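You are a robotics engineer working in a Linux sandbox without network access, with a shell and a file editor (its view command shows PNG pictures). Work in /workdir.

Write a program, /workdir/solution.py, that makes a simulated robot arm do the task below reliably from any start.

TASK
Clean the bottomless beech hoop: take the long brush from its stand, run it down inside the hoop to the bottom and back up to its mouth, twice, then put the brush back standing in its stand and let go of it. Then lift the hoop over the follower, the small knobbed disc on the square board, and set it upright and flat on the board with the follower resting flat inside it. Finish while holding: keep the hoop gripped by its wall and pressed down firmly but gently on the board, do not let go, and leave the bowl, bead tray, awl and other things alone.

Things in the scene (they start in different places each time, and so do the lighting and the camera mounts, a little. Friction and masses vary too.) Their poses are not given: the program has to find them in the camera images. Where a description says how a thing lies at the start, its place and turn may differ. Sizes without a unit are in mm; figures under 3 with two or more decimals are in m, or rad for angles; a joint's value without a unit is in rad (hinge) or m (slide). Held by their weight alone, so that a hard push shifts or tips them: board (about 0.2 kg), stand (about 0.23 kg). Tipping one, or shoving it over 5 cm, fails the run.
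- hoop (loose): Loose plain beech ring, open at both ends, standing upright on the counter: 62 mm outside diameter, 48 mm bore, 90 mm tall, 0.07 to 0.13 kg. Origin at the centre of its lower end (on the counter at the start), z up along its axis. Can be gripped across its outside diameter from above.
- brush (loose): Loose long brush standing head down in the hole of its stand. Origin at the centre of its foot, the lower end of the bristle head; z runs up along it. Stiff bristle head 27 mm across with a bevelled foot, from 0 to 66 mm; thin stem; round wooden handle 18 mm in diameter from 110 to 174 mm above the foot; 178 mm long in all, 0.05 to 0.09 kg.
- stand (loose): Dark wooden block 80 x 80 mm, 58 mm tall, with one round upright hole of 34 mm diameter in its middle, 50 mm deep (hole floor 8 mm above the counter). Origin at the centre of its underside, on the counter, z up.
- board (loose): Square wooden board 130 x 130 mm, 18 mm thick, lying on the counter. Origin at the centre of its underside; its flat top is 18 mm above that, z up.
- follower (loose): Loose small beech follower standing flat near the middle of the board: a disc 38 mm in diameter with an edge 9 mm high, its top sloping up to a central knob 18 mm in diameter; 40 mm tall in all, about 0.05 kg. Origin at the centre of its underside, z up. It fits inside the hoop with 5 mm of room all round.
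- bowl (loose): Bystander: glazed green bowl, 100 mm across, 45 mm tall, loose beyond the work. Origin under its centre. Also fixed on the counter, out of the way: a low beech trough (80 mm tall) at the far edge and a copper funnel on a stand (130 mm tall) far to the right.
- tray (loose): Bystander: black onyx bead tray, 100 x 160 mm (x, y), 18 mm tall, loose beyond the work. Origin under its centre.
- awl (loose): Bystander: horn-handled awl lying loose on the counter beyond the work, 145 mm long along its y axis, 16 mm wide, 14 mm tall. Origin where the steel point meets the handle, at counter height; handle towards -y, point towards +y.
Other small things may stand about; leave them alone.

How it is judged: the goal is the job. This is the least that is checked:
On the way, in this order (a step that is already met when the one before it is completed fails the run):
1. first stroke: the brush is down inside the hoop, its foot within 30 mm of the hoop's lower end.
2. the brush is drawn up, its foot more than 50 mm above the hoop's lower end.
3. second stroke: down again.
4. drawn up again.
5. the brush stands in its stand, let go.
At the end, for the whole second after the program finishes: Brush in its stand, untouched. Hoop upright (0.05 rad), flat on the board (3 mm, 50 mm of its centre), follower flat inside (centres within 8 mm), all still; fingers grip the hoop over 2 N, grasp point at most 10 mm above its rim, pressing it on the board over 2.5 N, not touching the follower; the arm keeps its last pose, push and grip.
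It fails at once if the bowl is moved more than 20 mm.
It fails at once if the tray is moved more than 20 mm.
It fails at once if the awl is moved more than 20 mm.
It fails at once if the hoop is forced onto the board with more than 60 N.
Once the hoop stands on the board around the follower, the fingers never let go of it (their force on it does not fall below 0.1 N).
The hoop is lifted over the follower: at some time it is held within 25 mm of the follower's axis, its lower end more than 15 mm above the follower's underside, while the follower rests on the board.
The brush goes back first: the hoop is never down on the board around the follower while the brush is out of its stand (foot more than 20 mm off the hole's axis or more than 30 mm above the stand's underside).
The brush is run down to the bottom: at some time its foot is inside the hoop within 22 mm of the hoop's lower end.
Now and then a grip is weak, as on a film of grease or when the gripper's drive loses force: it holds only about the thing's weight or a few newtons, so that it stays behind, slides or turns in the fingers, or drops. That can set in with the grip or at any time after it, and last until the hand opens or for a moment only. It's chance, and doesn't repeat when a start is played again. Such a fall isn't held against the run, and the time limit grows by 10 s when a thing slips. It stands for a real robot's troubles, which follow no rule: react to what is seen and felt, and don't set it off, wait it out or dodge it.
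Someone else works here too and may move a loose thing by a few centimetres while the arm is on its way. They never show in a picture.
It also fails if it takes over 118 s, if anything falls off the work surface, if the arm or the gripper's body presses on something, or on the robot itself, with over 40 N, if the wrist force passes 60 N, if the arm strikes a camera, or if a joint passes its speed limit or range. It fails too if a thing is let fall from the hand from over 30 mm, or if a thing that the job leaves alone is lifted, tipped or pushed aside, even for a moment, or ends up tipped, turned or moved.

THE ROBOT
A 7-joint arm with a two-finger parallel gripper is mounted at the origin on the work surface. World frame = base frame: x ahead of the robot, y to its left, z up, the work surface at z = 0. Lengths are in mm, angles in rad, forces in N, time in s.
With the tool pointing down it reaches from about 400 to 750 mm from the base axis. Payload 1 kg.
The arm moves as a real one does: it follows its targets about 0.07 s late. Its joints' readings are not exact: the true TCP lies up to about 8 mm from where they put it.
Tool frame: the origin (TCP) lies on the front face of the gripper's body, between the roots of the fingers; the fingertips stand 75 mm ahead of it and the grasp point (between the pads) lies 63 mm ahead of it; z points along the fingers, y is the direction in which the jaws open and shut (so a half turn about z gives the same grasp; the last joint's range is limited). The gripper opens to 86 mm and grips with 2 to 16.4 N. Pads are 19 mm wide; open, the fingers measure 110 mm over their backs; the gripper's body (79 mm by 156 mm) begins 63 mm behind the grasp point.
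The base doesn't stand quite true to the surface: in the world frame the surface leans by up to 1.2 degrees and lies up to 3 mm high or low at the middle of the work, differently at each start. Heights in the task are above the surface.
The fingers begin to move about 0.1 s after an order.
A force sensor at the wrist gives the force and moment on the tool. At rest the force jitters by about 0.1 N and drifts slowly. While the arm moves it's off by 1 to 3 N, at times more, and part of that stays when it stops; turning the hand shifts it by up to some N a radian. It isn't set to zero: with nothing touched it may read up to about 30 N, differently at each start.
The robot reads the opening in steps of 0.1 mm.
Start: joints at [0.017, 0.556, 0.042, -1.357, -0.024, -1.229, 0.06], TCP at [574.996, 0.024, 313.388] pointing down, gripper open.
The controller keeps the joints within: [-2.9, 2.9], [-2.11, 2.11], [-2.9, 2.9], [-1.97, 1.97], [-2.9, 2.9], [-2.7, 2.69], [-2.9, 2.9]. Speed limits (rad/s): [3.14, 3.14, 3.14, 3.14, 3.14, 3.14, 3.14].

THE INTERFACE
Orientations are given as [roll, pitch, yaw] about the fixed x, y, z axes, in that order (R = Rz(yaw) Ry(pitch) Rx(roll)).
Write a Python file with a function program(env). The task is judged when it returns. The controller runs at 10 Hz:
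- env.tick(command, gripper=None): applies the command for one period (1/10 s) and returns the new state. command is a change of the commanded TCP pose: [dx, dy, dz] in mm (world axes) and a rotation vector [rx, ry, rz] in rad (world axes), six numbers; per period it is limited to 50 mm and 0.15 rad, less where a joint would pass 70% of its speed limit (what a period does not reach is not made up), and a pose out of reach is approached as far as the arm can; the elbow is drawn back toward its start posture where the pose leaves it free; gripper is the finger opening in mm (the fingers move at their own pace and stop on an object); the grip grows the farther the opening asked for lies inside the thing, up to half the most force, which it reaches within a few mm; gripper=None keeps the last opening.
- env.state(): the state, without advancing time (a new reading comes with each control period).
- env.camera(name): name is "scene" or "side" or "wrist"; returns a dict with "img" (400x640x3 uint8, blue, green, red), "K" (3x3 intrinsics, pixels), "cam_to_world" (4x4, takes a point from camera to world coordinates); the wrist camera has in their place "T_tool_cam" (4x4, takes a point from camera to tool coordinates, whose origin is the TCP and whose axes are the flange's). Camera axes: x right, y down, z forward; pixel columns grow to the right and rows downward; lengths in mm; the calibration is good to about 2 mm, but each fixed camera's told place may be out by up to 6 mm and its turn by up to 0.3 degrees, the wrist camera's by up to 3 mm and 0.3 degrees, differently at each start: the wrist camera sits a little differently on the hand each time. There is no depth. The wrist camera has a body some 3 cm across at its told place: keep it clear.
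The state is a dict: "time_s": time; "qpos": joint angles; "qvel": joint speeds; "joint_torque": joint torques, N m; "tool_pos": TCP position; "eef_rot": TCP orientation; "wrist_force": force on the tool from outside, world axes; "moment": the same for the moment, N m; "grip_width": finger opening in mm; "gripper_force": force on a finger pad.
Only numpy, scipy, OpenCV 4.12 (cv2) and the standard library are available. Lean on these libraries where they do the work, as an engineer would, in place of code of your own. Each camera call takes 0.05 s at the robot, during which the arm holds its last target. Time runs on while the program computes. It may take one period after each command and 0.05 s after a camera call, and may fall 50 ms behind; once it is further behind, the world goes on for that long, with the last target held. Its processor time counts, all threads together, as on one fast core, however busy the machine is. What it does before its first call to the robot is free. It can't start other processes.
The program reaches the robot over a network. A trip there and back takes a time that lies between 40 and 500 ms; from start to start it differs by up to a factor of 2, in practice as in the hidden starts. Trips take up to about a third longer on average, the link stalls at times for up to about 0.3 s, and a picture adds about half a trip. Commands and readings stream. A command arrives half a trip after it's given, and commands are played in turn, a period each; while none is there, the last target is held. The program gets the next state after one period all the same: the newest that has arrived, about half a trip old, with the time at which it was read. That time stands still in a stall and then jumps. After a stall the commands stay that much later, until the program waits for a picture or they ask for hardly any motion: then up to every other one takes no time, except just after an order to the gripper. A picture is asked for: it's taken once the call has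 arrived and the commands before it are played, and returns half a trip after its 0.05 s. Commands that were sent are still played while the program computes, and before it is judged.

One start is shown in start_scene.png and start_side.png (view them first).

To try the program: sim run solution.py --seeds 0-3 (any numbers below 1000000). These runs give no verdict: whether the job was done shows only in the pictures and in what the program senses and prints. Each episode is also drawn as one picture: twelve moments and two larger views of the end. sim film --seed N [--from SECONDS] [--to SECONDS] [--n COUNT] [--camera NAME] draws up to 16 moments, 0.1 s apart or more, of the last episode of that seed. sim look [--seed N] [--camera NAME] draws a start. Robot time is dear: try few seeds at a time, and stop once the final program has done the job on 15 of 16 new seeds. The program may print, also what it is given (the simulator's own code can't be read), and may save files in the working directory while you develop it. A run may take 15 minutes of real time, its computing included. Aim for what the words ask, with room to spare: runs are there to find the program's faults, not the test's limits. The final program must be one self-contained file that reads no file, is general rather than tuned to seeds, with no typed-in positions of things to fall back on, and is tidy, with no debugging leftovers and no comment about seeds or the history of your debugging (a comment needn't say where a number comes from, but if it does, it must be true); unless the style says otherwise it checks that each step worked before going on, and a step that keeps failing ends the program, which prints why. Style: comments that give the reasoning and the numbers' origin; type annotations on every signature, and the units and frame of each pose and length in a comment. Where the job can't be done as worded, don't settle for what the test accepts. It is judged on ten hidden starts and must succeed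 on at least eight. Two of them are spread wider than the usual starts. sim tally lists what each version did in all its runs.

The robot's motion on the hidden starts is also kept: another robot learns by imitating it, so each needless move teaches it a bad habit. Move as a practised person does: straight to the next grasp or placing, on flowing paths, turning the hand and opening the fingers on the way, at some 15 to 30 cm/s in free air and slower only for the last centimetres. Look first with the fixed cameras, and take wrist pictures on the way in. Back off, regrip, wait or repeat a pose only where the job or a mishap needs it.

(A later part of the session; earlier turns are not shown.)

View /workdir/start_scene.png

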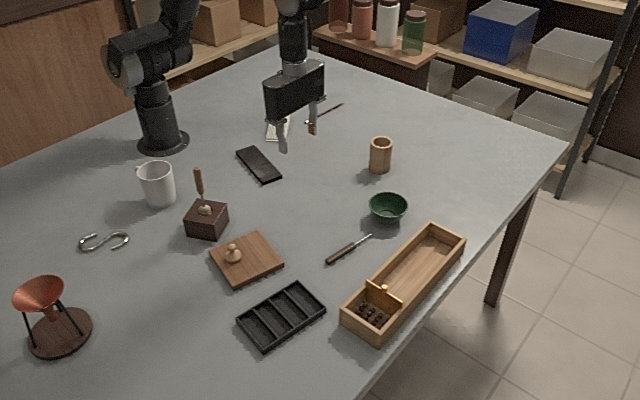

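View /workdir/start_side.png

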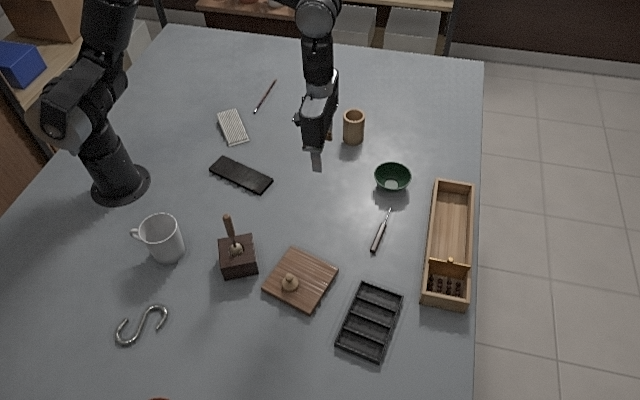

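```bash
cd /workdir; cat > solution.py <<'E'
"""Brush out the hoop, put the brush back, and press the hoop onto the board round the follower.

Things are found by matching their known outlines to the edges in a picture: roughly with the
fixed cameras, then exactly with one wrist picture just before each grasp or placing. That picture
shows both the thing in the hand and the place it goes to, so the errors of the joint readings and
of the camera mount cancel, and a thing that was moved or has slid in the fingers is noticed.

Units: mm, rad, N, s. A pose is a 4x4 matrix that takes a thing's own frame (as in the task text,
z along its axis) to the world frame, unless its comment names another frame. "World" is the base
frame as the joint readings give it.
"""
from __future__ import annotations

from dataclasses import dataclass
from functools import cached_property
from typing import Any, Callable, Iterable, Sequence

import cv2
import numpy as np
from scipy.optimize import least_squares
from scipy.spatial.transform import Rotation

cv2.setNumThreads(1)  # All threads' time counts, so more of them gain nothing.

Array = np.ndarray
Vector = Sequence[float] | Array
Route = list[tuple[Array, float]]  # Waypoints: (world position in mm, mm/s on the way to it).

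# ---- The robot (task text unless noted) --------------------------------------------------------
PERIOD = 0.1                                    # s per command
Z = np.array([0.0, 0.0, 1.0])
DOWN = np.diag([1.0, -1.0, -1.0])               # Tool to world: fingers down, jaws along y.
START_TCP = np.array([574.996, 0.024, 313.388])  # mm, world: the controller's first target
GRASP_POINT = np.array([0.0, 0.0, 63.0])        # mm, tool frame
FINGERTIP = 12.0                                # mm ahead of the grasp point
OPEN = 86.0                                     # mm between the pads
FIRM = 7.6         # N on a pad. A sound grip reads a steady 8.2 N; slipping ones read less.
STIFFNESS = 4.0    # N/mm, about what the arm showed when pressed on the board
SHOULDER = np.array([0.0, 0.0, 282.0])  # mm, world; this and WRIST are fitted to joint readings
WRIST = np.array([0.0, 0.0, -234.0])    # mm, tool frame

# ---- Pace --------------------------------------------------------------------------------------
TRAVEL, NEAR, CAREFUL = 260.0, 160.0, 45.0  # mm/s: free air, along a thing, into a close fit
ACCELERATION = 700.0                        # mm/s^2: 7 % of gravity, so held things barely sway
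TURN_RATE = 0.7                             # rad/s on average; the peak is 1.5 times that
HEADROOM = 26.0   # mm over a thing not yet seen from close: its height may be 15 mm out
BUMP = 6.0        # N: twice the force sensor's error in motion, so a real contact
PRESS = 7.5       # N at the wrist; less the hoop's weight, over twice the 2.5 N asked for
TRIES = 3         # For one step
MISHAPS = 6       # For the whole job
LAST_START = 95.0  # s: a fresh attempt begun later would not end within the 118 s


class Mishap(Exception):
    """A step went wrong with the hand empty: look round again and take up the job from there."""


class GiveUp(Exception):
    """A step keeps failing."""


# ================================================================================================
# Geometry
# ================================================================================================
def turn(rotvec: Vector) -> Array:
    """Rotation matrix of a rotation vector (rad)."""
    return cv2.Rodrigues(np.array(rotvec, float))[0]


def rotvec_of(rotation: Array) -> Array:
    """Rotation vector (rad) of a rotation matrix."""
    return Rotation.from_matrix(rotation).as_rotvec()


def swing(start: Array, end: Array) -> Array:
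    """The least rotation that takes one direction to another."""
    return Rotation.align_vectors(end, start)[0].as_matrix()


def pose_of(position: Vector, rotation: Array = np.eye(3)) -> Array:
    """Pose from a position (mm) and a rotation matrix, both in the same frame."""
    pose = np.eye(4)
    pose[:3, :3], pose[:3, 3] = rotation, position
    return pose


def apply(pose: Array, points: Vector) -> Array:
    """Take a point or rows of points (mm) from a pose's own frame to its parent frame."""
    return np.asarray(points, float) @ pose[:3, :3].T + pose[:3, 3]


def apart(a: Array, b: Array) -> float:
    """Horizontal distance (mm) between two world points."""
    return float(np.linalg.norm(a[:2] - b[:2]))


def lattice(xs: Vector, ys: Vector, zs: Vector = (0.0,)) -> Array:
    """Every combination of the coordinates (mm) as rows: a box's corners, or a search grid."""
    return np.stack(np.meshgrid(xs, ys, zs), -1).reshape(-1, 3).astype(float)


def around(reach: float, step: float, heights: Vector = (0.0,)) -> Array:
    """Shifts (mm, world axes) that cover a square of +-reach at each of the heights."""
    line = np.arange(-reach, reach + step / 2, step)
    return lattice(line, line, heights)


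def turned(*profile: tuple[float, float]) -> Array:
    """Points on a lathe-turned shape about z, from its (radius, height) pairs in mm."""
    angle = np.linspace(0, 2 * np.pi, 40, endpoint=False)
    return np.vstack([np.c_[r * np.cos(angle), r * np.sin(angle), np.full_like(angle, z)]
                      for r, z in profile])


def yawed(position: Array, count: int, span: float, base: Array = np.eye(3)) -> list[Array]:
    """Poses at one world position: `base` turned about the vertical in steps over `span` rad."""
    return [pose_of(position, turn(Z * span * i / count) @ base) for i in range(count)]


def leaning(foot: Array, most: float, step: float) -> list[Array]:
    """Poses of a thing that stands at `foot` (world) and leans up to `most` rad any way."""
    return [pose_of(foot, turn(lean)) for lean in around(most, step)
            if np.linalg.norm(lean) < most + 1e-6]


# ================================================================================================
# What the things look like
# ================================================================================================
# How a part differs from what lies round it: no known way, redder, paler, or darker and redder.
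PLAIN, WARM, PALE, DARK = range(4)
# The same as weights on the colour channels of View (brightness, redness, yellowness).
CONTRAST = np.array([[0, 0, 0], [0, 1, 0], [1, 0, 1], [-0.25, 1, 0]], np.float32)


@dataclass(frozen=True, eq=False)
class Part:
    """A convex piece of a thing, or (not solid) a flat loop of edges on its surface."""
    points: Array  # mm, in the thing's frame
    look: int = PLAIN
    solid: bool = True


@dataclass(frozen=True, eq=False)
class Thing:
    """A thing's outline and how it is held. Lengths in mm, heights along its own z."""
    name: str
    parts: tuple[Part, ...]
    height: float
    grip_height: float = 0.0  # Where the grasp point goes
    grip_width: float = 0.0
    square: bool = False      # Whether its turn about z shows

    def solids(self, pose: Array) -> list[Array]:
        """The solid parts' points (mm, world) with the thing at `pose`."""
        return [apply(pose, part.points) for part in self.parts if part.solid]


# Main sizes are the task text's. Tapers, and the radii at which the faceted hoop and the bristles
# show, are fitted to wrist pictures.
HOOP = Thing("hoop", (Part(turned((30.4, 0), (30.2, 90)), WARM),
                      Part(turned((30.2, 90)), solid=False),
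                      Part(turned((23.6, 90)), solid=False)),
             height=90, grip_height=66, grip_width=61.5)
STAND = Thing("stand", (Part(lattice((-40, 40), (-40, 40), (0, 58)), DARK),
                        Part(lattice((-40, 40), (-40, 40), (58,)), solid=False),
                        Part(turned((17, 58)), solid=False)), height=58, square=True)
BOARD = Thing("board", (Part(lattice((-65, 65), (-65, 65), (0, 18)), WARM),
                        Part(lattice((-65, 65), (-65, 65), (18,)), solid=False)),
              height=18, square=True)
FOLLOWER = Thing("follower", (Part(turned((19, 0), (19, 9), (6, 19)), PALE),
                              Part(turned((6, 28), (9, 32), (9, 36), (6, 40)), PALE)), height=40)
STEM_AND_HANDLE = (Part(turned((3.3, 66), (3.3, 100))),
                   Part(turned((3.5, 100), (9, 111), (9, 173.5), (6, 178)), WARM),
                   Part(turned((6, 178)), solid=False))
# Held low on the handle, so that it has far to slide before it drops; its top then stays 17 mm
# short of the gripper's body.
BRUSH = Thing("brush", (Part(turned((10.5, 0), (14, 7), (14, 56), (4.5, 66))), *STEM_AND_HANDLE),
              height=178, grip_height=132, grip_width=18)
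# What shows of the brush when its head is sunk in the stand or the hoop.
BRUSH_TOP = Thing("brush", (Part(turned((14, 50), (14, 56), (4.5, 66))), *STEM_AND_HANDLE), 178)
HOLE_FLOOR = 8.0  # mm above the stand's underside


# ================================================================================================
# Seeing
# ================================================================================================
class View:
    """One picture with its camera's pose."""

    def __init__(self, image: Array, intrinsics: Array, pose: Array) -> None:
        self.eye = pose[:3, 3]                                  # mm, world
        self.projection = intrinsics @ np.linalg.inv(pose)[:3]  # World (mm) to pixels
        # The grey counter fills most of the middle of every picture, so it gives the white balance
        # and the exposure. The channels become brightness, redness and yellowness.
        grey = np.median(image[100:300:4, 40:480:4].reshape(-1, 3), axis=0)
        grey = 0.5 * grey + 0.5 * grey.mean()
        mix = np.array([[0.11, 0.59, 0.30], [-1, -1, 2], [-1.5, 1.5, 0]]) * (110 / grey)
        self.colour = cv2.transform(image.astype(np.float32), mix)
        self.hidden = np.zeros(image.shape[:2], np.uint8)

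    def project(self, points: Array) -> Array:
        """Pixels of world points (mm)."""
        h = points @ self.projection[:, :3].T + self.projection[:, 3]
        return h[:, :2] / np.maximum(h[:, 2:], 1.0)

    def hide(self, solids: Iterable[Array]) -> None:
        """Mark what lies behind these convex solids (mm, world), with a few pixels to spare."""
        for solid in solids:
            hull = cv2.convexHull(np.clip(self.project(solid), -5000, 5000).astype(np.int32))
            cv2.fillConvexPoly(self.hidden, hull, 1)
            cv2.polylines(self.hidden, [hull], True, 1, 5)

    def sees(self, pixels: Array) -> Array:
        """Which pixels lie in the picture and are not hidden."""
        u, v = np.round(pixels).astype(int).T
        rows, columns = self.hidden.shape
        inside = (u > 2) & (v > 2) & (u < columns - 3) & (v < rows - 3)
        return inside & (self.hidden[v.clip(0, rows - 1), u.clip(0, columns - 1)] == 0)

    @cached_property
    def edge_maps(self) -> list[Array]:
        """Per look, four channels: the edge direction (as a doubled angle, so without its sign)
        and the direction in which that look grows. Both level off at a few grey levels per pixel,
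        so that a faint edge counts as much as one in glare."""
        smooth = cv2.GaussianBlur(self.colour, (0, 0), 1.0)
        gx, gy = (cv2.Sobel(smooth, -1, dx, 1 - dx, scale=1 / 8) for dx in (1, 0))
        xx, xy, yy = (cv2.transform(a * b, np.ones((1, 3)))
                      for a, b in ((gx, gx), (gx, gy), (gy, gy)))
        floor = 3.0 ** 2
        direction = [(xx - yy) / (xx + yy + floor), 2 * xy / (xx + yy + floor)]
        maps = []
        for weights in CONTRAST:
            wx, wy = cv2.transform(gx, weights[None]), cv2.transform(gy, weights[None])
            size = np.sqrt(wx * wx + wy * wy + floor)
            maps.append(cv2.merge(direction + [wx / size, wy / size]))
        return maps


def outline(thing: Thing, pose: Array, view: View, count: int) -> tuple[Array, Array, Array]:
    """About `count` points on the thing's outline as the view sees it at `pose`.

    Returns the points (mm, thing's frame), their outward normals in the picture, and their looks.
    """
    hulls = []
    for part in thing.parts:
        world = apply(pose, part.points)
        pixels = view.project(world).astype(np.float32)
        loop = cv2.convexHull(pixels, returnPoints=False)[:, 0]
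        loop = np.r_[loop, loop[0]]
        sides = np.diff(pixels[loop], axis=0)
        lengths = np.linalg.norm(sides, axis=1) + 1e-6
        outward = sides[:, ::-1] * (1, -1) / lengths[:, None]
        hulls.append((part, part.points[loop], pixels[loop[:-1]], outward,
                      np.r_[0, np.cumsum(lengths)], np.linalg.norm(world.mean(0) - view.eye)))
    spacing = sum(hull[4][-1] for hull in hulls) / count
    found = []
    for part, corners, _, outward, arc, distance in hulls:
        along = np.arange(spacing / 2, arc[-1], spacing)
        points = np.stack([np.interp(along, arc, column) for column in corners.T], 1)
        pixels = view.project(apply(pose, points))
        keep = np.ones(len(points), bool)
        for other, _, other_pixels, other_outward, _, other_distance in hulls:
            if other is part or not other.solid:
                continue
            outside = ((pixels[:, None] - other_pixels) * other_outward).sum(2).max(1)  # Pixels
            if not part.solid:
                keep &= np.abs(outside) > 1.5  # Not the same edge twice
            elif other_distance < distance:
                keep &= outside > 1.5          # Not behind a nearer part
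        normals = outward[np.searchsorted(arc, along) - 1]
        found.append((points[keep], normals[keep], np.full(keep.sum(), part.look)))
    points, normals, looks = (np.concatenate(column) for column in zip(*found))
    return points, normals, looks


def match(thing: Thing, pose: Array, shifts: Array, view: View, count: int) -> Array:
    """How well the outline lies on edges (0 to 1) for each shift (mm, world axes) of the pose."""
    points, normals, looks = outline(thing, pose, view, count)
    matrix = view.projection[:, :3].T
    base = (apply(pose, points) @ matrix + view.projection[:, 3]).astype(np.float32)
    moved = (shifts @ matrix).astype(np.float32)
    nx, ny = normals.T
    wanted = np.c_[nx * nx - ny * ny, 2 * nx * ny, -nx, -ny].astype(np.float32)
    total = np.zeros(len(shifts))
    for look in np.unique(looks):
        u, v, depth = (moved[:, k, None] + base[looks == look, k] for k in range(3))
        sampled = cv2.remap(view.edge_maps[look], u / depth, v / depth, cv2.INTER_NEAREST)
        total += sampled.reshape(len(shifts), -1) @ wanted[looks == look].ravel()
    return total / (len(points) + np.count_nonzero(looks))


def search(thing: Thing, poses: Iterable[Array], shifts: Array, views: Sequence[View],
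           count: int = 60) -> tuple[float, Array]:
    """The best match score and its pose, over all the poses and shifts (mm, world axes)."""
    results = []
    for pose in poses:
        scores = np.mean([match(thing, pose, shifts, view, count) for view in views], axis=0)
        results.append((float(scores.max()), pose_of(shifts[scores.argmax()]) @ pose))
    return max(results, key=lambda result: result[0])


def nearest_edges(view: View, pixels: Array, normals: Array, looks: Array,
                  reach: float) -> tuple[Array, Array]:
    """The likeliest edge within `reach` pixels along each normal, and a weight (0 to 1) for it."""
    offsets = np.arange(-reach - 1, reach + 1.01, 0.5)
    samples = (pixels[:, None] + offsets[:, None] * normals[:, None]).astype(np.float32)
    profile = cv2.remap(view.colour, samples, None, cv2.INTER_LINEAR,
                        borderMode=cv2.BORDER_REPLICATE)
    step = profile[:, :-2] - profile[:, 2:]  # Inside less outside, across one pixel
    size = np.linalg.norm(step, axis=2)
    # An edge with the wrong colours on its two sides is likelier a shadow or the wood's grain.
    trust = np.clip(np.einsum("nsc,nc->ns", step, CONTRAST[looks]) / 3, 0.2, 1)
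    trust[looks == PLAIN] = 1
    before, here, after = size[:, :-2], size[:, 1:-1], size[:, 2:]
    strength = here * trust[:, 1:-1] * ((here >= before) & (here > after))
    offsets = offsets[2:-2]
    best = (np.arange(len(pixels)),
            (np.sqrt(strength) * np.exp(-0.5 * (offsets / reach) ** 2)).argmax(1))
    a, b, c = before[best], here[best], after[best]
    peak = offsets[best[1]] + 0.25 * np.clip((a - c) / np.minimum(a - 2 * b + c, -1e-6), -1, 1)
    return pixels + peak[:, None] * normals, np.clip((strength[best] - 2) / 8, 0, 1)


def refine(thing: Thing, guess: Array, view: View, height_doubt: float,
           tilt_doubt: float) -> tuple[float, Array]:
    """Fit the outline to the edges to a fraction of a pixel, starting from the pose `guess`.

    The doubts (mm, rad) say how far the guess's height and tilt may be off. Returns the share of
    the visible outline that lies on an edge, and the pose.
    """
    spin_doubt = 0.3 if thing.square else tilt_doubt
    doubt = np.array([20, 20, height_doubt, tilt_doubt, tilt_doubt, spin_doubt])
    pivot = Z * thing.height * 0.7  # Tilts turn about the part that shows best.
    centre = apply(guess, pivot)

    def pose_at(x: Array) -> Array:
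        rotation = turn(x[3:] * doubt[3:]) @ guess[:3, :3]
        return pose_of(centre + x[:3] * doubt[:3] - rotation @ pivot, rotation)

    def misfit(x: Array) -> Array:
        return ((view.project(apply(pose_at(x), points)) - edges) * normals).sum(1)  # Pixels

    def residuals(x: Array) -> Array:
        error = misfit(x) * 4 / reach  # Cauchy loss on the edges, plain squares on the guess
        return np.r_[np.sign(error) * np.sqrt(weights * np.log1p(error ** 2)), x]

    change = np.zeros(6)
    for reach in (6, 4, 3, 2):
        points, normals, looks = outline(thing, pose_at(change), view, 160)
        pixels = view.project(apply(pose_at(change), points))
        seen = view.sees(pixels)
        if seen.mean() < 0.25:
            return 0.0, guess
        points, normals = points[seen], normals[seen]
        edges, weights = nearest_edges(view, pixels[seen], normals, looks[seen], reach)
        change = least_squares(residuals, change, method="lm", ftol=1e-3, max_nfev=60).x
    on_edge = (np.abs(misfit(change)) < 1.2) * np.minimum(2 * weights, 1)
    return float(on_edge.mean()), pose_at(change)


def find(thing: Thing, poses: Sequence[Array], places: Array,
         views: Sequence[View]) -> tuple[float, Array]:
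    """Find a thing with the fixed cameras, among `poses` shifted to any of `places` (mm, world).

    Each camera proposes a place; the one that all of them like best wins. Each is allowed its own
    shift of 12 mm, as their mounts and the counter's height are not exactly known.
    """
    results = []
    for view in views:
        _, proposal = search(thing, poses, places, [view], 36)
        checks = [search(thing, [proposal], around(12, 2), [other]) for other in views]
        scores = np.array([max(score, 1e-3) for score, _ in checks])
        # A camera that the arm blocks scores low, and must count for little.
        weights = scores ** 4 / np.sum(scores ** 4)
        position = weights @ np.array([pose[:3, 3] for _, pose in checks])
        results.append((float(scores.max() + scores.mean()) / 2,
                        pose_of(position, proposal[:3, :3])))
    return max(results, key=lambda result: result[0])


# ================================================================================================
# Moving and feeling
# ================================================================================================
def timed_path(start: Array, route: Route, blend: float, least_time: float) -> Array:
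    """Positions (mm, world), one per period, along the route from rest to rest.

    Corners are rounded from `blend` mm before them; the speed keeps to each leg's limit and to
    ACCELERATION, along the path and across it.
    """
    corners = np.array([start] + [point for point, _ in route])
    legs = np.linalg.norm(np.diff(corners, axis=0), axis=1) + 1e-3
    arc = np.r_[0, np.cumsum(legs)]
    along = np.linspace(0, arc[-1], int(2 * arc[-1]) + 3)
    path = np.stack([np.interp(along, arc, column) for column in corners.T], 1)
    room = legs / 2
    room[[0, -1]] = legs[[0, -1]]  # The end legs have only one corner to serve.
    for i in range(1, len(legs)):
        radius = min(blend, room[i - 1], room[i])
        rounded = np.abs(along - arc[i]) < radius
        u = (along[rounded, None] - arc[i]) / (2 * radius) + 0.5
        path[rounded] = corners[i] + radius * (
            (1 - u) ** 2 * (corners[i - 1] - corners[i]) / legs[i - 1]
            + u ** 2 * (corners[i + 1] - corners[i]) / legs[i])
    steps = np.diff(path, axis=0)
    lengths = np.linalg.norm(steps, axis=1) + 1e-6
    bend = np.linalg.norm(np.diff(steps / lengths[:, None], axis=0), axis=1) / lengths[1:]
    limits = np.array([speed for _, speed in route])[np.searchsorted(arc, along[1:-1]) - 1]
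    squared = np.r_[0, np.minimum(limits ** 2, ACCELERATION / (bend + 1e-9)), 0]
    gain = 2 * ACCELERATION * np.r_[0, np.cumsum(lengths)]  # v^2 grows by at most 2 a s.
    speeds = np.sqrt(np.minimum(np.minimum.accumulate(squared - gain) + gain,
                                np.minimum.accumulate((squared + gain)[::-1])[::-1] - gain).clip(0))
    times = np.r_[0, np.cumsum(2 * lengths / (speeds[1:] + speeds[:-1] + 1e-6))]
    ticks = np.linspace(0, times[-1], int(np.ceil(max(times[-1], least_time) / PERIOD)) + 1)
    samples = np.stack([np.interp(ticks, times, column) for column in path.T], 1)
    # A short smoothing takes the jolt out of starts and stops, so the arm is still for a picture.
    padded = np.pad(samples, ((1, 2), (0, 0)), mode="edge")
    return (padded[:-2] + 2 * padded[1:-1] + padded[2:]) / 4


class Arm:
    """The arm, the gripper and the cameras."""

    def __init__(self, env: Any) -> None:
        self.env = env
        self.state = env.state()
        self.target = pose_of(START_TCP, DOWN)  # Commanded tool pose
        self.zero = np.array(self.state["wrist_force"])  # N, world: the reading without contact
        self.holding: Thing | None = None
        self.weak = False  # Whether the pad force has sagged since the fingers last closed

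    @property
    def tool(self) -> Array:
        """The tool's pose by the newest joint readings."""
        return pose_of(self.state["tool_pos"],
                       Rotation.from_euler("xyz", self.state["eef_rot"]).as_matrix())

    @property
    def push(self) -> float:
        """Upward contact force on the hand (N)."""
        return float(self.state["wrist_force"][2] - self.zero[2])

    def lost(self) -> bool:
        """Whether the fingers have closed past the thing they should be holding."""
        return self.holding is not None and self.state["grip_width"] < self.holding.grip_width - 3

    def upset(self) -> bool:
        """Whether the hand has run into something or lost its load."""
        return self.lost() or np.linalg.norm(self.state["wrist_force"] - self.zero) > BUMP

    def step(self, target: Array, opening: float | None = None) -> None:
        """Command a tool pose, and perhaps an opening (mm), for one period."""
        change = np.r_[target[:3, 3] - self.target[:3, 3],
                       rotvec_of(target[:3, :3] @ self.target[:3, :3].T)]
        self.state = self.env.tick(change, opening)
        self.target = target
        self.weak |= self.holding is not None and self.state["gripper_force"] < FIRM

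    def hold_until(self, done: Callable[[], bool], opening: float | None = None) -> bool:
        """Stay put until `done`, for at most 2 s (the slowest link and the fingers' full stroke)."""
        for tick in range(20):
            self.step(self.target, opening if tick == 0 else None)
            if done():
                return True
        return False

    def settle(self) -> None:
        """Wait for readings from after the last motion; they come up to half a second late."""
        recent: list[tuple[float, Array]] = []

        def still() -> bool:
            recent.append((self.state["time_s"], self.tool[:3, 3]))
            return (len(recent) > 4 and recent[-1][0] > recent[-3][0]
                    and np.linalg.norm(recent[-1][1] - recent[-3][1]) < 1)

        self.hold_until(still)

    def move(self, route: Route, point: Vector = GRASP_POINT, rotation: Array | None = None,
             blend: float = 30.0, opening: float | None = None,
             stop: Callable[[], bool] | None = None) -> bool:
        """Lead `point` (mm, tool frame) along the route while the tool turns to `rotation`.

        Returns False, having braked, if `stop` came true on the way.
        """
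        first = self.target[:3, :3]
        twist = np.zeros(3) if rotation is None else rotvec_of(rotation @ first.T)
        path = timed_path(apply(self.target, point), route, blend,
                          np.linalg.norm(twist) / TURN_RATE)[1:]
        for tick, position in enumerate(path):
            u = min((tick + 1) / max(len(path) - 1, 1), 1.0)
            now = turn(twist * u * u * (3 - 2 * u)) @ first
            before = self.target[:3, 3]
            self.step(pose_of(position - now @ point, now), opening if tick == 0 else None)
            if stop is not None and stop():
                if self.push < BUMP:  # In free air, ease off rather than jolt the load.
                    self.step(pose_of(0.4 * (self.target[:3, 3] - before)) @ self.target)
                return False
        return True

    def sync(self) -> None:
        """At rest, adopt the measured pose if the controller fell short of the commanded one."""
        tool = self.tool
        if (np.linalg.norm(tool[:3, 3] - self.target[:3, 3]) > 5
                or np.linalg.norm(rotvec_of(tool[:3, :3] @ self.target[:3, :3].T)) > 0.03):
            self.target = tool

    def lean(self, force: float, depth: float) -> bool:
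        """Sink until the hand presses with `force` (N) and stays so; False if `depth` (mm) is
        used up first or the load is lost.

        The target is kept a spring's length below the *measured* height. However late the readings
        are, the force then cannot overshoot by much: in free air the hand sinks at some mm/s, and
        on contact it rests on that spring. The length is trimmed until the force is right.
        """
        spring, steady = force / STIFFNESS, 0
        lowest = self.target[2, 3] - depth
        for _ in range(150):
            error = force - self.push
            steady = steady + 1 if abs(error) < max(1.0, 0.2 * force) else 0
            if steady >= (5 if force > BUMP else 1):
                return True
            if self.lost() or self.target[2, 3] < lowest:
                return False
            if self.push > 1 and not steady:
                spring = float(np.clip(spring + 0.1 * error / STIFFNESS, 0.2, 4.0))
            # Take back nothing while the force is short: the reading may be older than the target.
            change = self.tool[2, 3] - spring - self.target[2, 3]
            change = 0.0 if steady else np.clip(change, *((-1.0, 0) if error > 0 else (0, 0.5)))
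            self.step(pose_of(Z * change) @ self.target)
        return False

    def close_on(self, thing: Thing) -> None:
        """Grip with full force, and check that the thing is between the pads."""
        self.holding = None
        asked = thing.grip_width - 10  # Far enough inside the thing for the full force
        self.hold_until(lambda: self.state["gripper_force"] > FIRM
                        or self.state["grip_width"] < asked + 2, asked)
        if abs(self.state["grip_width"] - thing.grip_width) > 3:
            raise Mishap(f"the fingers missed the {thing.name}")
        self.holding, self.weak = thing, False

    def let_go(self, opening: float = OPEN) -> None:
        """Open to `opening` (mm) and wait until the pads are clear."""
        clear = min(self.state["grip_width"] + 4, opening - 2)
        self.holding, self.weak = None, False
        if not self.hold_until(lambda: self.state["grip_width"] > clear
                               and self.state["gripper_force"] < 0.5, opening):
            raise GiveUp("the fingers do not open")

    def look(self, camera: str) -> View:
        """Take a picture, with the hand marked as hiding what is behind it."""
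        shot = self.env.camera(camera)
        self.state = self.env.state()
        tool, half = self.tool, self.state["grip_width"] / 2
        # The hand as boxes (mm, tool frame): fingers that taper to the pads, and the body.
        hand = [np.r_[lattice((-10, 10), (side * half, side * (half + 8)), (50, 76)),
                      lattice((-12, 12), (side * (half + 3), side * (half + 15)), (0, 30))]
                for side in (-1, 1)]
        if camera == "wrist":
            view = View(shot["img"], shot["K"], tool @ shot["T_tool_cam"])
            hand.append(lattice((-14, 14), (-78, 78), (-5, 0)))
        else:
            view = View(shot["img"], shot["K"], shot["cam_to_world"])
        view.hide(apply(tool, solid) for solid in hand)
        return view


def within_reach(tool: Array) -> bool:
    """Whether the arm can take this tool pose with some room left in its elbow and last joint."""
    wrist = apply(tool, WRIST)
    # The hand's heading once it is swung back to the vertical, against the arm's own heading.
    heading = swing(tool[:3, 2], -Z) @ tool[:3, 0]
    twist = np.angle(complex(*heading[:2]) / complex(*wrist[:2]))
    return 470 < np.linalg.norm(wrist - SHOULDER) < 775 and abs(twist) < 2.6


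# ================================================================================================
# The job
# ================================================================================================
FOUND = 0.42  # Match score in the fixed cameras that counts as finding a thing
FITS = 0.45   # Share of the outline on edges that counts as a fit in the wrist camera
# Places (mm, world) to search on the counter: a little more than the arm's reach, ahead of it.
COUNTER = np.array([place for place in lattice(np.arange(250, 800, 6), np.arange(-520, 520, 6))
                    if 340 < np.hypot(place[0], place[1]) < 790])
LYING = turn((0, np.pi / 2, 0))  # Takes a thing's axis to the horizontal


class Job:
    """What is known about the things, and the steps that act on it."""

    def __init__(self, env: Any) -> None:
        self.arm = Arm(env)
        self.poses: dict[Thing, Array] = {}
        self.held = np.eye(4)            # Pose of the held thing in the tool frame
        self.holder: Thing | None = STAND  # What the brush stands in
        self.up = Z                      # The counter's normal (world), read off the hoop's axis
        self.levels: dict[Thing, Array] = {}  # Points of the counter (mm, world) seen from close
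        self.grasp_point = GRASP_POINT.copy()  # mm, tool frame: where the wrist camera puts it
        self.lost_at = START_TCP         # mm, world: where the hand last lost its load
        self.strokes = 0                 # Times the brush was run down to the bottom

    def run(self) -> None:
        """Do the job; after a mishap, take it up again from what the cameras show."""
        for mishaps in range(MISHAPS + 1):
            try:
                if mishaps:
                    self.back_off()
                self.survey(after_mishap=mishaps > 0)
                for thing in (HOOP, BRUSH):
                    if self.poses[thing][2, 2] < 0.7:
                        self.stand_up(thing)
                if self.strokes < 2 or self.holder is not STAND:
                    self.take_brush()
                    self.scrub()
                    self.put_brush_back()
                self.take_hoop()
                self.seat_hoop()
                return
            except Mishap as mishap:
                print(f"{self.arm.state['time_s']:.1f} s: {mishap}")
                if self.arm.state["time_s"] > LAST_START:
                    raise GiveUp(f"{mishap}, and there is no time for another try") from None
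        raise GiveUp(f"{MISHAPS + 1} attempts went wrong")

    # ---- Finding things ------------------------------------------------------------------------
    def at(self, thing: Thing, height: float = 0.0) -> Array:
        """The point (mm, world) at this height on a thing's axis."""
        return apply(self.poses[thing], Z * height)

    def on_counter(self, place: Array) -> Array:
        """The point of the counter (mm, world) under `place`, as well as it is known."""
        if not self.levels:
            return place * (1, 1, 0)
        known = min(self.levels.values(), key=lambda point: apart(point, place))
        return place - Z * np.dot(place - known, self.up) / self.up[2]

    def survey(self, after_mishap: bool) -> None:
        """Find everything with the two fixed cameras, to within some 15 mm."""
        views = [self.arm.look("scene"), self.arm.look("side")]
        origin, free = np.zeros(3), COUNTER
        for thing in (BOARD, STAND, HOOP):
            poses = yawed(origin, 6, np.pi / 2) if thing.square else [np.eye(4)]
            if thing is HOOP and after_mishap:  # It may have landed on the board or on its side.
                poses += [pose_of(Z * BOARD.height)]
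                poses += [pose @ pose_of(-Z * 45) for pose in yawed(Z * 31, 24, 2 * np.pi, LYING)]
                free = COUNTER
            score, pose = find(thing, poses, free, views)
            if score < FOUND:
                raise Mishap(f"the fixed cameras do not show the {thing.name}")
            self.poses[thing] = pose_of(Z * self.on_counter(pose[:3, 3])[2]) @ pose
            free = free[np.linalg.norm(free[:, :2] - pose[:2, 3], axis=1) > 70]
        self.spot_follower(views[0])
        self.spot_brush(views, anywhere=after_mishap)

    def spot_follower(self, view: View) -> None:
        """Bring the board's and the follower's places up to date from a fixed camera."""
        old = self.at(BOARD)
        score, board = search(BOARD, yawed(old * (1, 1, 0), 12, np.pi / 2), around(60, 3), [view])
        if score < FOUND:  # The arm is in the way: keep what is known.
            self.poses.setdefault(FOLLOWER, pose_of(self.at(BOARD, BOARD.height)))
            return
        _, follower = search(FOLLOWER, [pose_of(apply(board, Z * BOARD.height))], around(48, 2),
                             [view])
        level = pose_of(Z * self.on_counter(old)[2])
        self.poses[BOARD], self.poses[FOLLOWER] = level @ board, level @ follower

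    def spot_brush(self, views: Sequence[View], anywhere: bool) -> None:
        """Tell from the fixed cameras whether the brush is in the stand, in the hoop, or loose."""
        options = []
        for holder, floor, most in ((STAND, HOLE_FLOOR, 0.1), (HOOP, 0.0, 0.3))[:1 + anywhere]:
            foot = self.at(holder) * (1, 1, 0) + Z * floor
            score, _ = find(BRUSH_TOP, leaning(foot, most, 0.1), around(15, 3), views)
            options.append((score, pose_of(self.at(holder, floor)), holder))
        if anywhere and max(option[0] for option in options) < FOUND + 0.15:
            # Lying, it rests on its head and its handle's end: its axis is some 12 mm up.
            poses = [pose @ pose_of(-Z * 100) for pose in yawed(Z * 12, 48, 2 * np.pi, LYING)]
            near = COUNTER[np.linalg.norm(COUNTER[:, :2] - self.lost_at[:2], axis=1) < 280]
            score, pose = find(BRUSH, poses + [np.eye(4)], near, views)
            options.append((score, pose_of(Z * self.on_counter(pose[:3, 3])[2]) @ pose, None))
        score, self.poses[BRUSH], self.holder = max(options, key=lambda option: option[0])
        if anywhere and score < FOUND - 0.1:
            raise Mishap("the fixed cameras do not show the brush")

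    def look_close(self) -> View:
        """Take a wrist picture at a stop, and measure how the held thing sits in the hand."""
        arm = self.arm
        view = arm.look("wrist")
        arm.sync()
        arm.zero = np.array(arm.state["wrist_force"])
        if arm.holding is not None:
            self.check_load()
            self.measure_held(arm.holding, view)
            view.hide(arm.holding.solids(arm.tool @ self.held))
        return view

    def measure_held(self, thing: Thing, view: View) -> None:
        """Update `held`. Between flat pads a thing can only slide and turn about the jaws' axis."""
        tool = self.arm.tool

        def turned_by(angles: Vector) -> list[Array]:
            return [tool @ pose_of(GRASP_POINT, turn((0, angle, 0))) @ pose_of(-GRASP_POINT)
                    @ self.held for angle in angles]

        axis = (tool @ self.held)[:3, 2]
        sideways = around(6, 1) @ tool[:3, :3].T
        near = (turned_by((-0.02, 0, 0.02)), (-3, 0, 3))
        far = (turned_by(np.arange(-0.9, 0.91, 0.04)), np.arange(-42, 16, 4))
        fits = []
        for poses, slides in (near, far):
            shifts = np.vstack([sideways + axis * slide for slide in slides])
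            score, guess = search(thing, poses, shifts, [view])
            fits.append((score, *refine(thing, guess, view, 5, 0.02)))
            if fits[-1][1] > FITS + 0.1 and not self.arm.weak:
                break
        _, share, pose = max(fits, key=lambda fit: fit[0] + fit[1])
        if share > FITS:  # Otherwise the grasp as it was planned is the better guess.
            self.held = np.linalg.inv(tool) @ pose

    def locate(self, thing: Thing, view: View) -> bool:
        """Measure a standing thing in a wrist picture. It may have been moved some centimetres."""
        old = self.at(thing)
        level = swing(Z, self.up)
        poses = [pose_of(old, level @ pose[:3, :3])
                 for pose in yawed(old, 12 if thing.square else 1, np.pi / 2)]
        _, guess = search(thing, poses, around(66, 3, (-10, 0, 10)), [view], 48)
        _, guess = search(thing, [guess], around(4, 1, (-6, -3, 0, 3, 6)), [view])
        # Only the tall hoop shows its tilt well.
        share, pose = refine(thing, guess, view, 15, 0.005 if thing.square else 0.015)
        if share < FITS:
            return False
        self.poses[thing] = pose
        if thing is HOOP and pose[2, 2] > np.cos(0.05):
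            self.up = pose[:3, 2]
        if thing is not HOOP or not self.on_board(pose[:3, 3]):
            self.levels[thing] = pose[:3, 3]
        return True

    def on_board(self, place: Array) -> bool:
        """Whether a world point (mm) lies over the board."""
        return bool(np.abs(apply(np.linalg.inv(self.poses[BOARD]), place)[:2]).max() < 65)

    def locate_again(self, thing: Thing) -> None:
        """With the hand full, find a thing that is not where it was, by the fixed cameras."""
        print(f"{self.arm.state['time_s']:.1f} s: looking for the {thing.name} again")
        views = [self.arm.look("scene"), self.arm.look("side")]
        poses = yawed(self.at(thing) * (1, 1, 0), 6 if thing.square else 1, np.pi / 2)
        score, pose = find(thing, poses, around(120, 5), views)
        if score > FOUND:
            self.poses[thing] = pose_of(self.on_counter(pose[:3, 3]), pose[:3, :3])
        if thing is BOARD:
            self.spot_follower(views[0])

    # ---- Gripping, lifting and carrying --------------------------------------------------------
    def check_load(self) -> None:
        """Raise a mishap if the thing has left the fingers."""
        if self.arm.lost():
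            self.lost_at = apply(self.arm.tool, GRASP_POINT)
            raise Mishap(f"the {self.arm.holding.name} slipped out of the fingers")

    def carry(self, route: Route, upright: bool = False, blend: float = 30.0,
              stop: Callable[[], bool] | None = None) -> bool:
        """Lead the held thing's lower end along the route, if asked setting it upright as it goes.

        Returns False if `stop` came true on the way.
        """
        rotation = self.arm.target[:3, :3]
        if upright:
            rotation = swing(rotation @ self.held[:3, 2], self.up) @ rotation
        arrived = self.arm.move(route, self.held[:3, 3], rotation, blend,
                                stop=lambda: self.arm.lost() or (stop is not None and stop()))
        self.check_load()
        return arrived

    def lower_end(self) -> Array:
        """Where the held thing's lower end is commanded to be (mm, world)."""
        return apply(self.arm.target, self.held[:3, 3])

    def hover(self, thing: Thing, clear_of: float = 0.0) -> None:
        """Bring the open hand over a thing's top, first rising until the fingertips are above
        `clear_of` (mm, world)."""
        above = self.at(thing, thing.height) + Z * (HEADROOM + FINGERTIP)
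        here = apply(self.arm.target, GRASP_POINT)
        route = [(above, TRAVEL)]
        height = clear_of + FINGERTIP
        if clear_of and apart(here, above) > 20:
            # Stay up until the fingers' backs (55 mm out) are well past the brush's handle.
            heading = (above - here) * (1, 1, 0) / apart(here, above)
            handle = self.at(BRUSH, BRUSH.height)
            past = min(np.dot(handle - here, heading) + 70, apart(here, above))
            if 30 < past and apart(handle, here + heading * (past - 70)) < 100:
                route.insert(0, (here + heading * past + Z * max(height - here[2], 0), TRAVEL))
            if here[2] < height - 5:
                route.insert(0, (here + Z * (height - here[2]), TRAVEL))
        self.arm.move(route, rotation=swing(Z, self.up) @ DOWN, blend=45, opening=OPEN)

    def grasp(self, thing: Thing) -> None:
        """Come down along a standing thing's axis and grip it."""
        arm = self.arm
        axis = self.poses[thing][:3, 2]
        axis = axis if axis[2] < np.cos(0.07) else self.up  # Follow a true lean, not the noise.
        spot = self.at(thing, thing.grip_height)
        entry = spot + axis * (thing.height - thing.grip_height + FINGERTIP + 6)
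        if not arm.move([(entry, NEAR), (spot, NEAR)], self.grasp_point, swing(Z, axis) @ DOWN,
                        blend=20, stop=arm.upset):
            raise Mishap(f"the hand bumped into something at the {thing.name}")
        arm.close_on(thing)
        self.held = np.linalg.inv(arm.target) @ pose_of(spot - axis * thing.grip_height,
                                                        swing(Z, axis))

    def regrip(self, rest: Array) -> None:
        """The grip has gone weak: stand the thing on `rest` (mm, world) and grip it afresh."""
        arm, thing = self.arm, self.arm.holding
        print(f"{arm.state['time_s']:.1f} s: weak grip on the {thing.name}, gripping again")
        arm.settle()
        self.check_load()
        route = [(rest, 2 * CAREFUL)]
        if apart(self.lower_end(), rest) > 3:
            route.insert(0, (rest + Z * (self.lower_end() - rest)[2], TRAVEL))
        # If it has slid it touches down early; the hand then loosens and slides on down it.
        self.carry(route, upright=True, blend=20, stop=arm.upset)
        arm.let_go(thing.grip_width + 7)
        spot = rest + self.up * thing.grip_height
        if np.linalg.norm(apply(arm.target, self.grasp_point) - spot) > 3:
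            arm.move([(spot, CAREFUL)], self.grasp_point, swing(Z, self.up) @ DOWN)
        arm.close_on(thing)
        self.held = np.linalg.inv(arm.target) @ pose_of(rest, swing(Z, self.up))

    def lift_brush(self, route: Route, blend: float = 20.0) -> None:
        """Draw the brush up from where it stands and on along the route. If the grip goes weak
        while the brush is still over that place, go back and grip again; later, moving on to the
        next place is the shortest way to safety."""
        rest = self.lower_end()
        for tries_left in range(TRIES - 1, -1, -1):
            def slipping() -> bool:
                return tries_left > 0 and self.arm.weak and apart(self.lower_end(), rest) < 2

            if not slipping() and self.carry(route, blend=blend, stop=slipping):
                return
            self.regrip(rest)

    def back_off(self) -> None:
        """After a mishap: open the hand and raise it over everything, so the cameras can see."""
        arm = self.arm
        arm.let_go()
        arm.settle()
        arm.sync()
        here = apply(arm.target, GRASP_POINT)
        clear = here - arm.target[:3, 2] * 40  # Off whatever is between the fingers
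        height = HOLE_FLOOR + BRUSH.height + HEADROOM + FINGERTIP
        if self.strokes >= 2 and self.holder is STAND:
            height = BOARD.height + HOOP.height + HEADROOM + FINGERTIP
        if here[2] < height - 10:
            arm.move([(clear, NEAR), (clear + Z * max(height - clear[2], 1), TRAVEL)])

    # ---- The steps -----------------------------------------------------------------------------
    def take_brush(self) -> None:
        """Grip the brush where it stands: in the stand, or after a mishap in the hoop or loose."""
        self.hover(BRUSH, clear_of=0.0)
        view = self.look_close()
        # The foot's play and the greatest lean follow from the 27 mm head in each bore.
        foot, play, most = self.at(BRUSH), 24.0, 0.0
        if self.holder is not None:
            if not self.locate(self.holder, view):
                raise Mishap(f"the wrist camera does not show the {self.holder.name}")
            foot, play, most = ((self.at(STAND, HOLE_FLOOR), 6.0, 0.12) if self.holder is STAND
                                else (self.at(HOOP), 14.0, 0.36))
        shape = BRUSH if self.holder is None else BRUSH_TOP
        _, guess = search(shape, leaning(foot, most, 0.04), around(play, 1), [view])
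        share, self.poses[BRUSH] = refine(shape, guess, view, 0.2 if self.holder else 3, 0.03)
        if share < FITS:
            raise Mishap("the wrist camera does not show the brush")
        self.grasp(BRUSH)
        if self.holder is HOOP:
            self.carry([(self.at(HOOP, 5), CAREFUL)], upright=True)

    def enter(self, holder: Thing, floor: float, slow_for: float) -> None:
        """From just over the holder's mouth, look, and lower the brush to the height `floor` (mm)
        in it, slowly for the first `slow_for` mm."""
        for _ in range(TRIES):
            view = self.look_close()
            # The pads centre the handle, which shows how far sideways the camera is off.
            self.grasp_point[1] = np.clip(apply(self.held, Z * BRUSH.grip_height)[1], -4, 4)
            if self.locate(holder, view):
                mouth = self.at(holder, holder.height)
                route = [(mouth + Z * 10, NEAR), (self.at(holder, floor), NEAR)]
                if slow_for:
                    route[1:] = [(mouth + Z * 2, NEAR), (mouth - Z * slow_for, CAREFUL),
                                 (mouth + Z * (floor - holder.height), NEAR)]
                if (self.carry(route, upright=True, blend=8, stop=self.arm.upset)
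                        or self.lower_end()[2] < route[-1][0][2] + 1 and self.reached(route[-1][0])):
                    self.holder = holder
                    return
                print(f"{self.arm.state['time_s']:.1f} s: the brush caught on the {holder.name}")
                self.carry([(self.lower_end() * (1, 1, 0) + Z * (mouth[2] + HEADROOM), NEAR)])
            else:
                self.locate_again(holder)
                self.carry([(self.at(holder, holder.height + HEADROOM), NEAR)])
        raise GiveUp(f"the brush does not go into the {holder.name}")

    def reached(self, place: Array) -> bool:
        """After a bump: whether the held thing had come within 6 mm of `place` (mm, world) when it
        was felt, so that the bump was only its landing."""
        return bool(apply(self.arm.tool, self.held[:3, 3])[2] < place[2] + 6)

    def way_out(self, holder: Thing, to: Thing) -> Route:
        """The route for the brush's foot out of one holder and to just over the other."""
        # 35 mm over the mouth, so that the rounded corner begins 15 mm clear of it; and at any
        # rate over the hoop and the follower, which may stand in between.
        height = max(self.at(holder, holder.height + 35)[2], self.at(to, to.height + HEADROOM)[2])
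        return [(self.lower_end() * (1, 1, 0) + Z * height, TRAVEL),
                (self.at(to, to.height + HEADROOM), TRAVEL)]

    def scrub(self) -> None:
        """Run the brush down the hoop and up to its mouth until that is done twice. The last way
        up is the start of put_brush_back."""
        bottom = 4.0  # mm over the counter: as near as the heights can be trusted
        if self.holder is not HOOP and self.strokes < 2:
            if self.holder is None:
                self.poses[BRUSH] = pose_of(self.lower_end())
            self.lift_brush(self.way_out(self.holder or HOOP, HOOP))
            self.enter(HOOP, bottom, slow_for=0)
            self.strokes += 1
        while self.strokes < 2:
            self.lift_brush([(self.at(HOOP, HOOP.height - 4), NEAR)])
            if not self.carry([(self.at(HOOP, bottom), NEAR)], stop=self.arm.upset):
                self.carry([(self.at(HOOP, bottom), CAREFUL)])
            self.strokes += 1

    def put_brush_back(self) -> None:
        """Draw the brush out of the hoop, stand it in its stand and let go."""
        self.lift_brush(self.way_out(HOOP, STAND))
        self.enter(STAND, HOLE_FLOOR + 0.5, slow_for=14)
        self.arm.let_go()
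        self.poses[BRUSH] = pose_of(self.at(STAND, HOLE_FLOOR))

    def take_hoop(self) -> None:
        """Go to the hoop, check from there that the brush has stayed in its stand, and grip."""
        self.hover(HOOP, clear_of=self.at(BRUSH, BRUSH.height + 22)[2])
        for camera in ("scene", "side"):  # The second only if the arm blocks the first
            view = self.arm.look(camera)
            if camera == "scene":
                self.spot_follower(view)
            foot = self.at(STAND) * (1, 1, 0) + Z * HOLE_FLOOR
            if search(BRUSH_TOP, leaning(foot, 0.1, 0.1), around(50, 2), [view])[0] > FOUND - 0.1:
                break
        if not self.locate(HOOP, self.look_close()):
            raise Mishap("the wrist camera does not show the hoop")
        self.grasp(HOOP)

    def way_to_follower(self) -> Route:
        """The route for the hoop's lower end to where the wrist camera sees the follower."""
        here, follower = self.lower_end(), self.at(FOLLOWER)
        # Short of the follower and a little nearer the base, or the hoop hides it; 18 mm over it.
        side = 1.0 if here[1] > follower[1] else -1.0
        end = follower + (-32, side * 58, FOLLOWER.height + 18)
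        route = [(end, TRAVEL)]
        # The brush is too tall to pass over without a long fall if the hoop slips, so go round
        # it. 105 mm leaves 40 mm between it and the fingers; the gripper's body passes above.
        brush = self.at(BRUSH) * (1, 1, 0) + Z * end[2]
        heading = (end - here) * (1, 1, 0) / max(apart(end, here), 1.0)
        across = np.cross(Z, heading)
        if (0 < np.dot(brush - here, heading) < apart(end, here)
                and abs(np.dot(brush - here, across)) < 105):
            ways = [[brush + across * sign * 105 + heading * run for run in (-45, 45)]
                    for sign in (-1, 1)]
            way = min(ways, key=lambda way: apart(here, way[0]) + apart(way[1], end) + 10 * sum(
                max(430 - np.hypot(*point[:2]), np.hypot(*point[:2]) - 720, 0) for point in way))
            route = [(point, TRAVEL) for point in way] + route
        return [(here * (1, 1, 0) + Z * end[2], TRAVEL)] + route

    def resting_place(self) -> Array:
        """The clear spot (mm, world) nearest the hand between the hoop's place and the board."""
        start = self.at(HOOP)
        line = [self.on_counter(place) for place in np.linspace(start, self.at(BOARD), 30)[2:]]
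        clear = [place for place in line if apart(place, self.at(BOARD)) > 150
                 and apart(place, self.at(STAND)) > 150]
        return min([start] + clear, key=lambda place: apart(place, self.lower_end()))

    def seat_hoop(self) -> None:
        """Carry the hoop over the follower, lower it, and press it on the board."""
        arm = self.arm
        for tries_left in range(TRIES, -1, -1):
            # A weak grip could not press, and cannot be renewed once the hoop is down.
            if (not self.carry(self.way_to_follower(), blend=55,
                               stop=lambda: tries_left > 1 and arm.weak)):
                rest = self.resting_place()
                self.poses[HOOP] = pose_of(rest)
                self.regrip(rest)
                continue
            view = self.look_close()
            if not (self.locate(BOARD, view) and self.locate_follower(view)):
                self.locate_again(BOARD)
                continue
            seat = self.at(FOLLOWER)
            # Centred before it reaches the knob, and slow for the last 2 cm round the disc.
            route = [(seat + Z * (FOLLOWER.height + 14), NEAR), (seat + Z * 18, NEAR),
                     (seat + Z * 2, CAREFUL)]
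            self.carry(route, upright=True, blend=22, stop=arm.upset)
            # If the hoop slides up in the fingers, their roots' body meets its rim within 45 mm.
            pressed = arm.lean(PRESS, depth=55)
            self.check_load()
            if pressed and self.seated(seat):
                return
            print(f"{arm.state['time_s']:.1f} s: the hoop is not down round the follower")
        raise GiveUp("the hoop could not be set round the follower")

    def locate_follower(self, view: View) -> bool:
        """Measure the follower on the board, whose top gives its height."""
        top = pose_of(self.at(BOARD, BOARD.height), swing(Z, self.up))
        shifts = around(51, 1.5) @ self.poses[BOARD][:3, :3].T
        score, guess = search(FOLLOWER, [top], shifts, [view])
        share, pose = refine(FOLLOWER, guess, view, 0.3, 0.005)
        if share < FITS or score < FOUND - 0.1:
            return False
        self.poses[FOLLOWER] = pose
        return True

    def seated(self, seat: Array) -> bool:
        """Whether the pressed hoop stands on the board at `seat` (mm, world), and not 9 mm or more
        above it on the follower, and is still pressed."""
        arm = self.arm
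        self.measure_held(HOOP, arm.look("wrist"))
        hoop = arm.tool @ self.held
        return bool(hoop[2, 3] < seat[2] + 6 and apart(hoop[:3, 3], seat) < 8
                    and (arm.push > 0.7 * PRESS or arm.lean(PRESS, depth=55)))

    # ---- A thing that has fallen over ----------------------------------------------------------
    def slanted_grasp(self, thing: Thing) -> Array:
        """Tool rotation for gripping a lying thing: jaws across it, fingers slanted towards its
        lower end, so that the quarter turn that stands it up is shared out before and after."""
        spot = self.at(thing, thing.grip_height)
        flat = self.poses[thing][:3, 2] * (1, 1, 0)
        flat /= np.linalg.norm(flat)
        for slant, side in ((0.75, 1), (0.55, 1), (0.55, -1), (0.3, 1), (0.3, -1)):
            fingers = -Z * np.cos(slant) - flat * np.sin(slant)
            jaws = side * np.cross(Z, flat)  # Side 1 has the camera on top.
            rotation = np.c_[np.cross(jaws, fingers), jaws, fingers]
            if all(within_reach(pose_of(spot - fingers * back, rotation)) for back in (63, 150)):
                return rotation
        raise GiveUp(f"the {thing.name} lies out of reach")

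    def turn_hand(self, route: Route, rotation: Array, point: Vector = GRASP_POINT,
                  opening: float | None = None) -> None:
        """Make a move with a large turn, and make up what the joints' speed limits cut off it."""
        arm = self.arm
        for _ in range(TRIES):
            arm.move(route, point, rotation, opening=opening, stop=arm.lost)
            arm.settle()
            self.check_load()
            wanted = arm.target
            arm.sync()
            if arm.target is wanted:
                return
            route = route[-1:]
        raise Mishap("the arm cannot take the pose it needs")

    def stand_up(self, thing: Thing) -> None:
        """Pick up the lying hoop or brush and stand it on the counter, to be gripped as usual."""
        arm = self.arm
        print(f"{arm.state['time_s']:.1f} s: the {thing.name} lies on its side, standing it up")
        flip = pose_of(Z * thing.height, turn((np.pi, 0, 0)))
        # The hoop's ends look alike; it toppled away from where it fell on its lower end.
        if thing is HOOP and (apart(self.at(HOOP), self.lost_at)
                              > apart(self.at(HOOP, HOOP.height), self.lost_at)):
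            self.poses[HOOP] = self.poses[HOOP] @ flip
        rotation = self.slanted_grasp(thing)
        standoff = self.at(thing, thing.grip_height) - rotation[:, 2] * 85
        high = max(HOLE_FLOOR + BRUSH.height + 2 * HEADROOM, apply(arm.target, GRASP_POINT)[2])
        here = apply(arm.target, GRASP_POINT)
        self.turn_hand([(here * (1, 1, 0) + Z * high, TRAVEL),
                        (standoff * (1, 1, 0) + Z * high, TRAVEL)], rotation,
                       opening=min(thing.grip_width + 30, OPEN))
        arm.move([(standoff, NEAR)])

        view = self.look_close()
        middle = self.at(thing, thing.height / 2)
        poses = [pose_of(middle, turn(Z * yaw)) @ pose_of(-middle) @ self.poses[thing]
                 for yaw in np.arange(-0.25, 0.26, 0.05)]
        _, guess = search(thing, poses, around(30, 2, (-6, 0, 6, 12, 18)), [view])
        share, self.poses[thing] = refine(thing, guess, view, 4, 0.05)
        if share < FITS - 0.1:
            raise Mishap(f"the wrist camera does not show the lying {thing.name}")
        rotation = swing(rotation[:, 1], np.sign(np.dot(rotation[:, 1], jaws := np.cross(
            Z, self.poses[thing][:3, 2]))) * jaws) @ rotation
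        spot = self.at(thing, thing.grip_height)
        if thing is BRUSH:  # The handle lies lower than the fingertips can go: feel for the counter.
            spot = spot + Z * 11
        if not arm.move([(spot - rotation[:, 2] * 55, NEAR), (spot, 2 * CAREFUL)],
                        self.grasp_point, rotation, stop=arm.upset):
            raise Mishap(f"the hand bumped into something at the lying {thing.name}")
        if thing is BRUSH and arm.lean(3.0, depth=10):
            arm.move([(apply(arm.target, GRASP_POINT) + Z * 1.5, CAREFUL)])
        arm.close_on(thing)
        self.held = np.linalg.inv(arm.target) @ self.poses[thing]

        place, rotation = self.standing_place(thing)
        self.turn_hand([(self.lower_end() + Z * 35, NEAR), (place + Z * 50, NEAR)], rotation,
                       self.held[:3, 3])
        for height in (30, 20):  # Its weight may have turned it in the fingers: look, correct, look.
            self.look_close()
            self.carry([(place + Z * height, NEAR)], upright=True)
        self.look_close()
        self.carry([(place + Z * 5, CAREFUL)], upright=True, stop=arm.upset)
        arm.lean(2.5, depth=20)
        self.check_load()
        place = self.lower_end() * (1, 1, 0) + Z * place[2]
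        arm.let_go()
        here = apply(arm.target, GRASP_POINT)
        clear = here - arm.target[:3, 2] * 70
        arm.move([(clear, NEAR), (clear * (1, 1, 0) + Z * high, TRAVEL)])
        self.poses[thing] = pose_of(place)
        self.turn_hand([(place * (1, 1, 0) + Z * high, TRAVEL)], swing(Z, self.up) @ DOWN)

    def standing_place(self, thing: Thing) -> tuple[Array, Array]:
        """A point of the counter (mm, world) near the held thing and clear of the others, and the
        tool rotation that holds it upright there with the least turn."""
        arm = self.arm
        others = [self.at(other) for other in (BOARD, STAND, HOOP) if other is not thing]
        middle = self.at(thing, thing.height / 2)
        # Only the ground between the job's own things is known to be free of bystanders.
        known = [self.at(BOARD), self.at(STAND), *self.levels.values()]
        places = [middle] + [place for a in known for b in known for place in np.linspace(a, b, 9)]
        upright = swing((arm.target @ self.held)[:3, 2], self.up) @ arm.target[:3, :3]
        options = []
        for place in map(self.on_counter, places):
            if min(apart(place, other) for other in others) < 125 and place is not None:
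                continue
            for yaw in np.arange(-np.pi, np.pi, np.pi / 6):
                rotation = turn(Z * yaw) @ upright
                tool = pose_of(place - rotation @ self.held[:3, 3], rotation)
                behind = apply(tool, (0, 0, -70))  # The slanted hand needs room there.
                if within_reach(tool) and min(apart(behind, other) for other in others[1:]) > 150:
                    options.append((apart(place, middle) + 100 * abs(yaw), place, rotation))
        if not options:
            raise GiveUp(f"there is no room to stand the {thing.name} up")
        _, place, rotation = min(options, key=lambda option: option[0])
        return place, rotation


def program(env: Any) -> None:
    """Do the job and end with the hoop held pressed on the board, or print why not."""
    job = Job(env)
    try:
        job.run()
    except GiveUp as reason:
        print(f"Stopped: {reason}.")
    else:
        print(f"Done: the hoop stands round the follower, pressed with {job.arm.push:.1f} N.")
E
cat > t6.py <<'E'
import solution as S, pickle,time,numpy as np
from solution import *
np.set_printoptions(suppress=True,precision=0)
class E:
    def __init__(s,d): s.d=d
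    def state(s): return s.d['s']
    def camera(s,n): return s.d[n]
f=S.find
def lf(t,*a):
    r=f(t,*a); print(t.name,'%.2f'%r[0],r[1][:2,3],end=' '); return r
S.find=lf
for s in range(16):
    j=Job(E(pickle.load(open(f'd/s{s}.pkl','rb')))); t=time.process_time(); j.survey(False); print(j.at(FOLLOWER),'%.2f'%(time.process_time()-t))
E
OMP_NUM_THREADS=1 OPENBLAS_NUM_THREADS=1 python3 t6.py
```

```text
board 0.91 [623. -17.] stand 0.79 [517. 323.] hoop 0.91 [ 563. -312.] brush 0.64 [516. 323.] [622. -27.  18.] 0.18
board 0.84 [596. 237.] stand 0.76 [621. -29.] hoop 0.91 [ 594. -293.] brush 0.74 [621. -25.] [592. 242.  18.] 0.13
board 0.79 [ 591. -267.] stand 0.72 [521. 374.] hoop 0.93 [472.  23.] brush 0.66 [519. 375.] [ 611. -261.   18.] 0.12
board 0.73 [537. 316.] stand 0.79 [491.  33.] hoop 0.91 [ 554. -189.] brush 0.64 [488.  50.] [564. 356.  18.] 0.12
board 0.78 [ 487. -311.] stand 0.72 [463. 291.] hoop 0.89 [484.  -1.] brush 0.55 [457. 300.] [ 485. -298.   18.] 0.13
board 0.89 [419.   3.] stand 0.82 [ 608. -237.] hoop 0.71 [480. 236.] brush 0.70 [ 609. -237.] [416.  18.  18.] 0.13
board 0.79 [619.  83.] stand 0.74 [ 490. -170.] hoop 0.75 [470. 206.] brush 0.74 [ 490. -166.] [616.  94.  18.] 0.13
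board 0.88 [557.  87.] stand 0.78 [423. 238.] hoop 0.91 [ 599. -307.] brush 0.63 [421. 226.] [556. 122.  18.] 0.13
board 0.89 [ 503. -260.] stand 0.72 [613. -99.] hoop 0.88 [572. 288.] brush 0.69 [610. -96.] [ 481. -254.   18.] 0.13
board 0.89 [542. -44.] stand 0.72 [617. 193.] hoop 0.90 [ 588. -244.] brush 0.74 [615. 200.] [532. -17.  18.] 0.14
board 0.81 [436.  48.] stand 0.82 [610. 292.] hoop 0.87 [ 594. -304.] brush 0.74 [610. 298.] [427.  85.  18.] 0.14
board 0.88 [ 453. -367.] stand 0.71 [460. -63.] hoop 0.90 [612. 279.] brush 0.71 [455. -57.] [ 422. -379.   18.] 0.14
board 0.89 [516. -32.] stand 0.65 [547. 198.] hoop 0.91 [ 610. -209.] brush 0.62 [544. 201.] [530. -40.  18.] 0.13
board 0.91 [629. 109.] stand 0.76 [528. 282.] hoop 0.91 [ 562. -305.] brush 0.62 [523. 293.] [622. 128.  18.] 0.14
board 0.74 [489. 300.] stand 0.78 [579. -65.] hoop 0.88 [ 482. -186.] brush 0.69 [576. -59.] [480. 331.  18.] 0.14
board 0.87 [ 455. -189.] stand 0.78 [520.  26.] hoop 0.75 [425. 279.] brush 0.73 [518.  29.] [ 460. -183.   18.] 0.12
```

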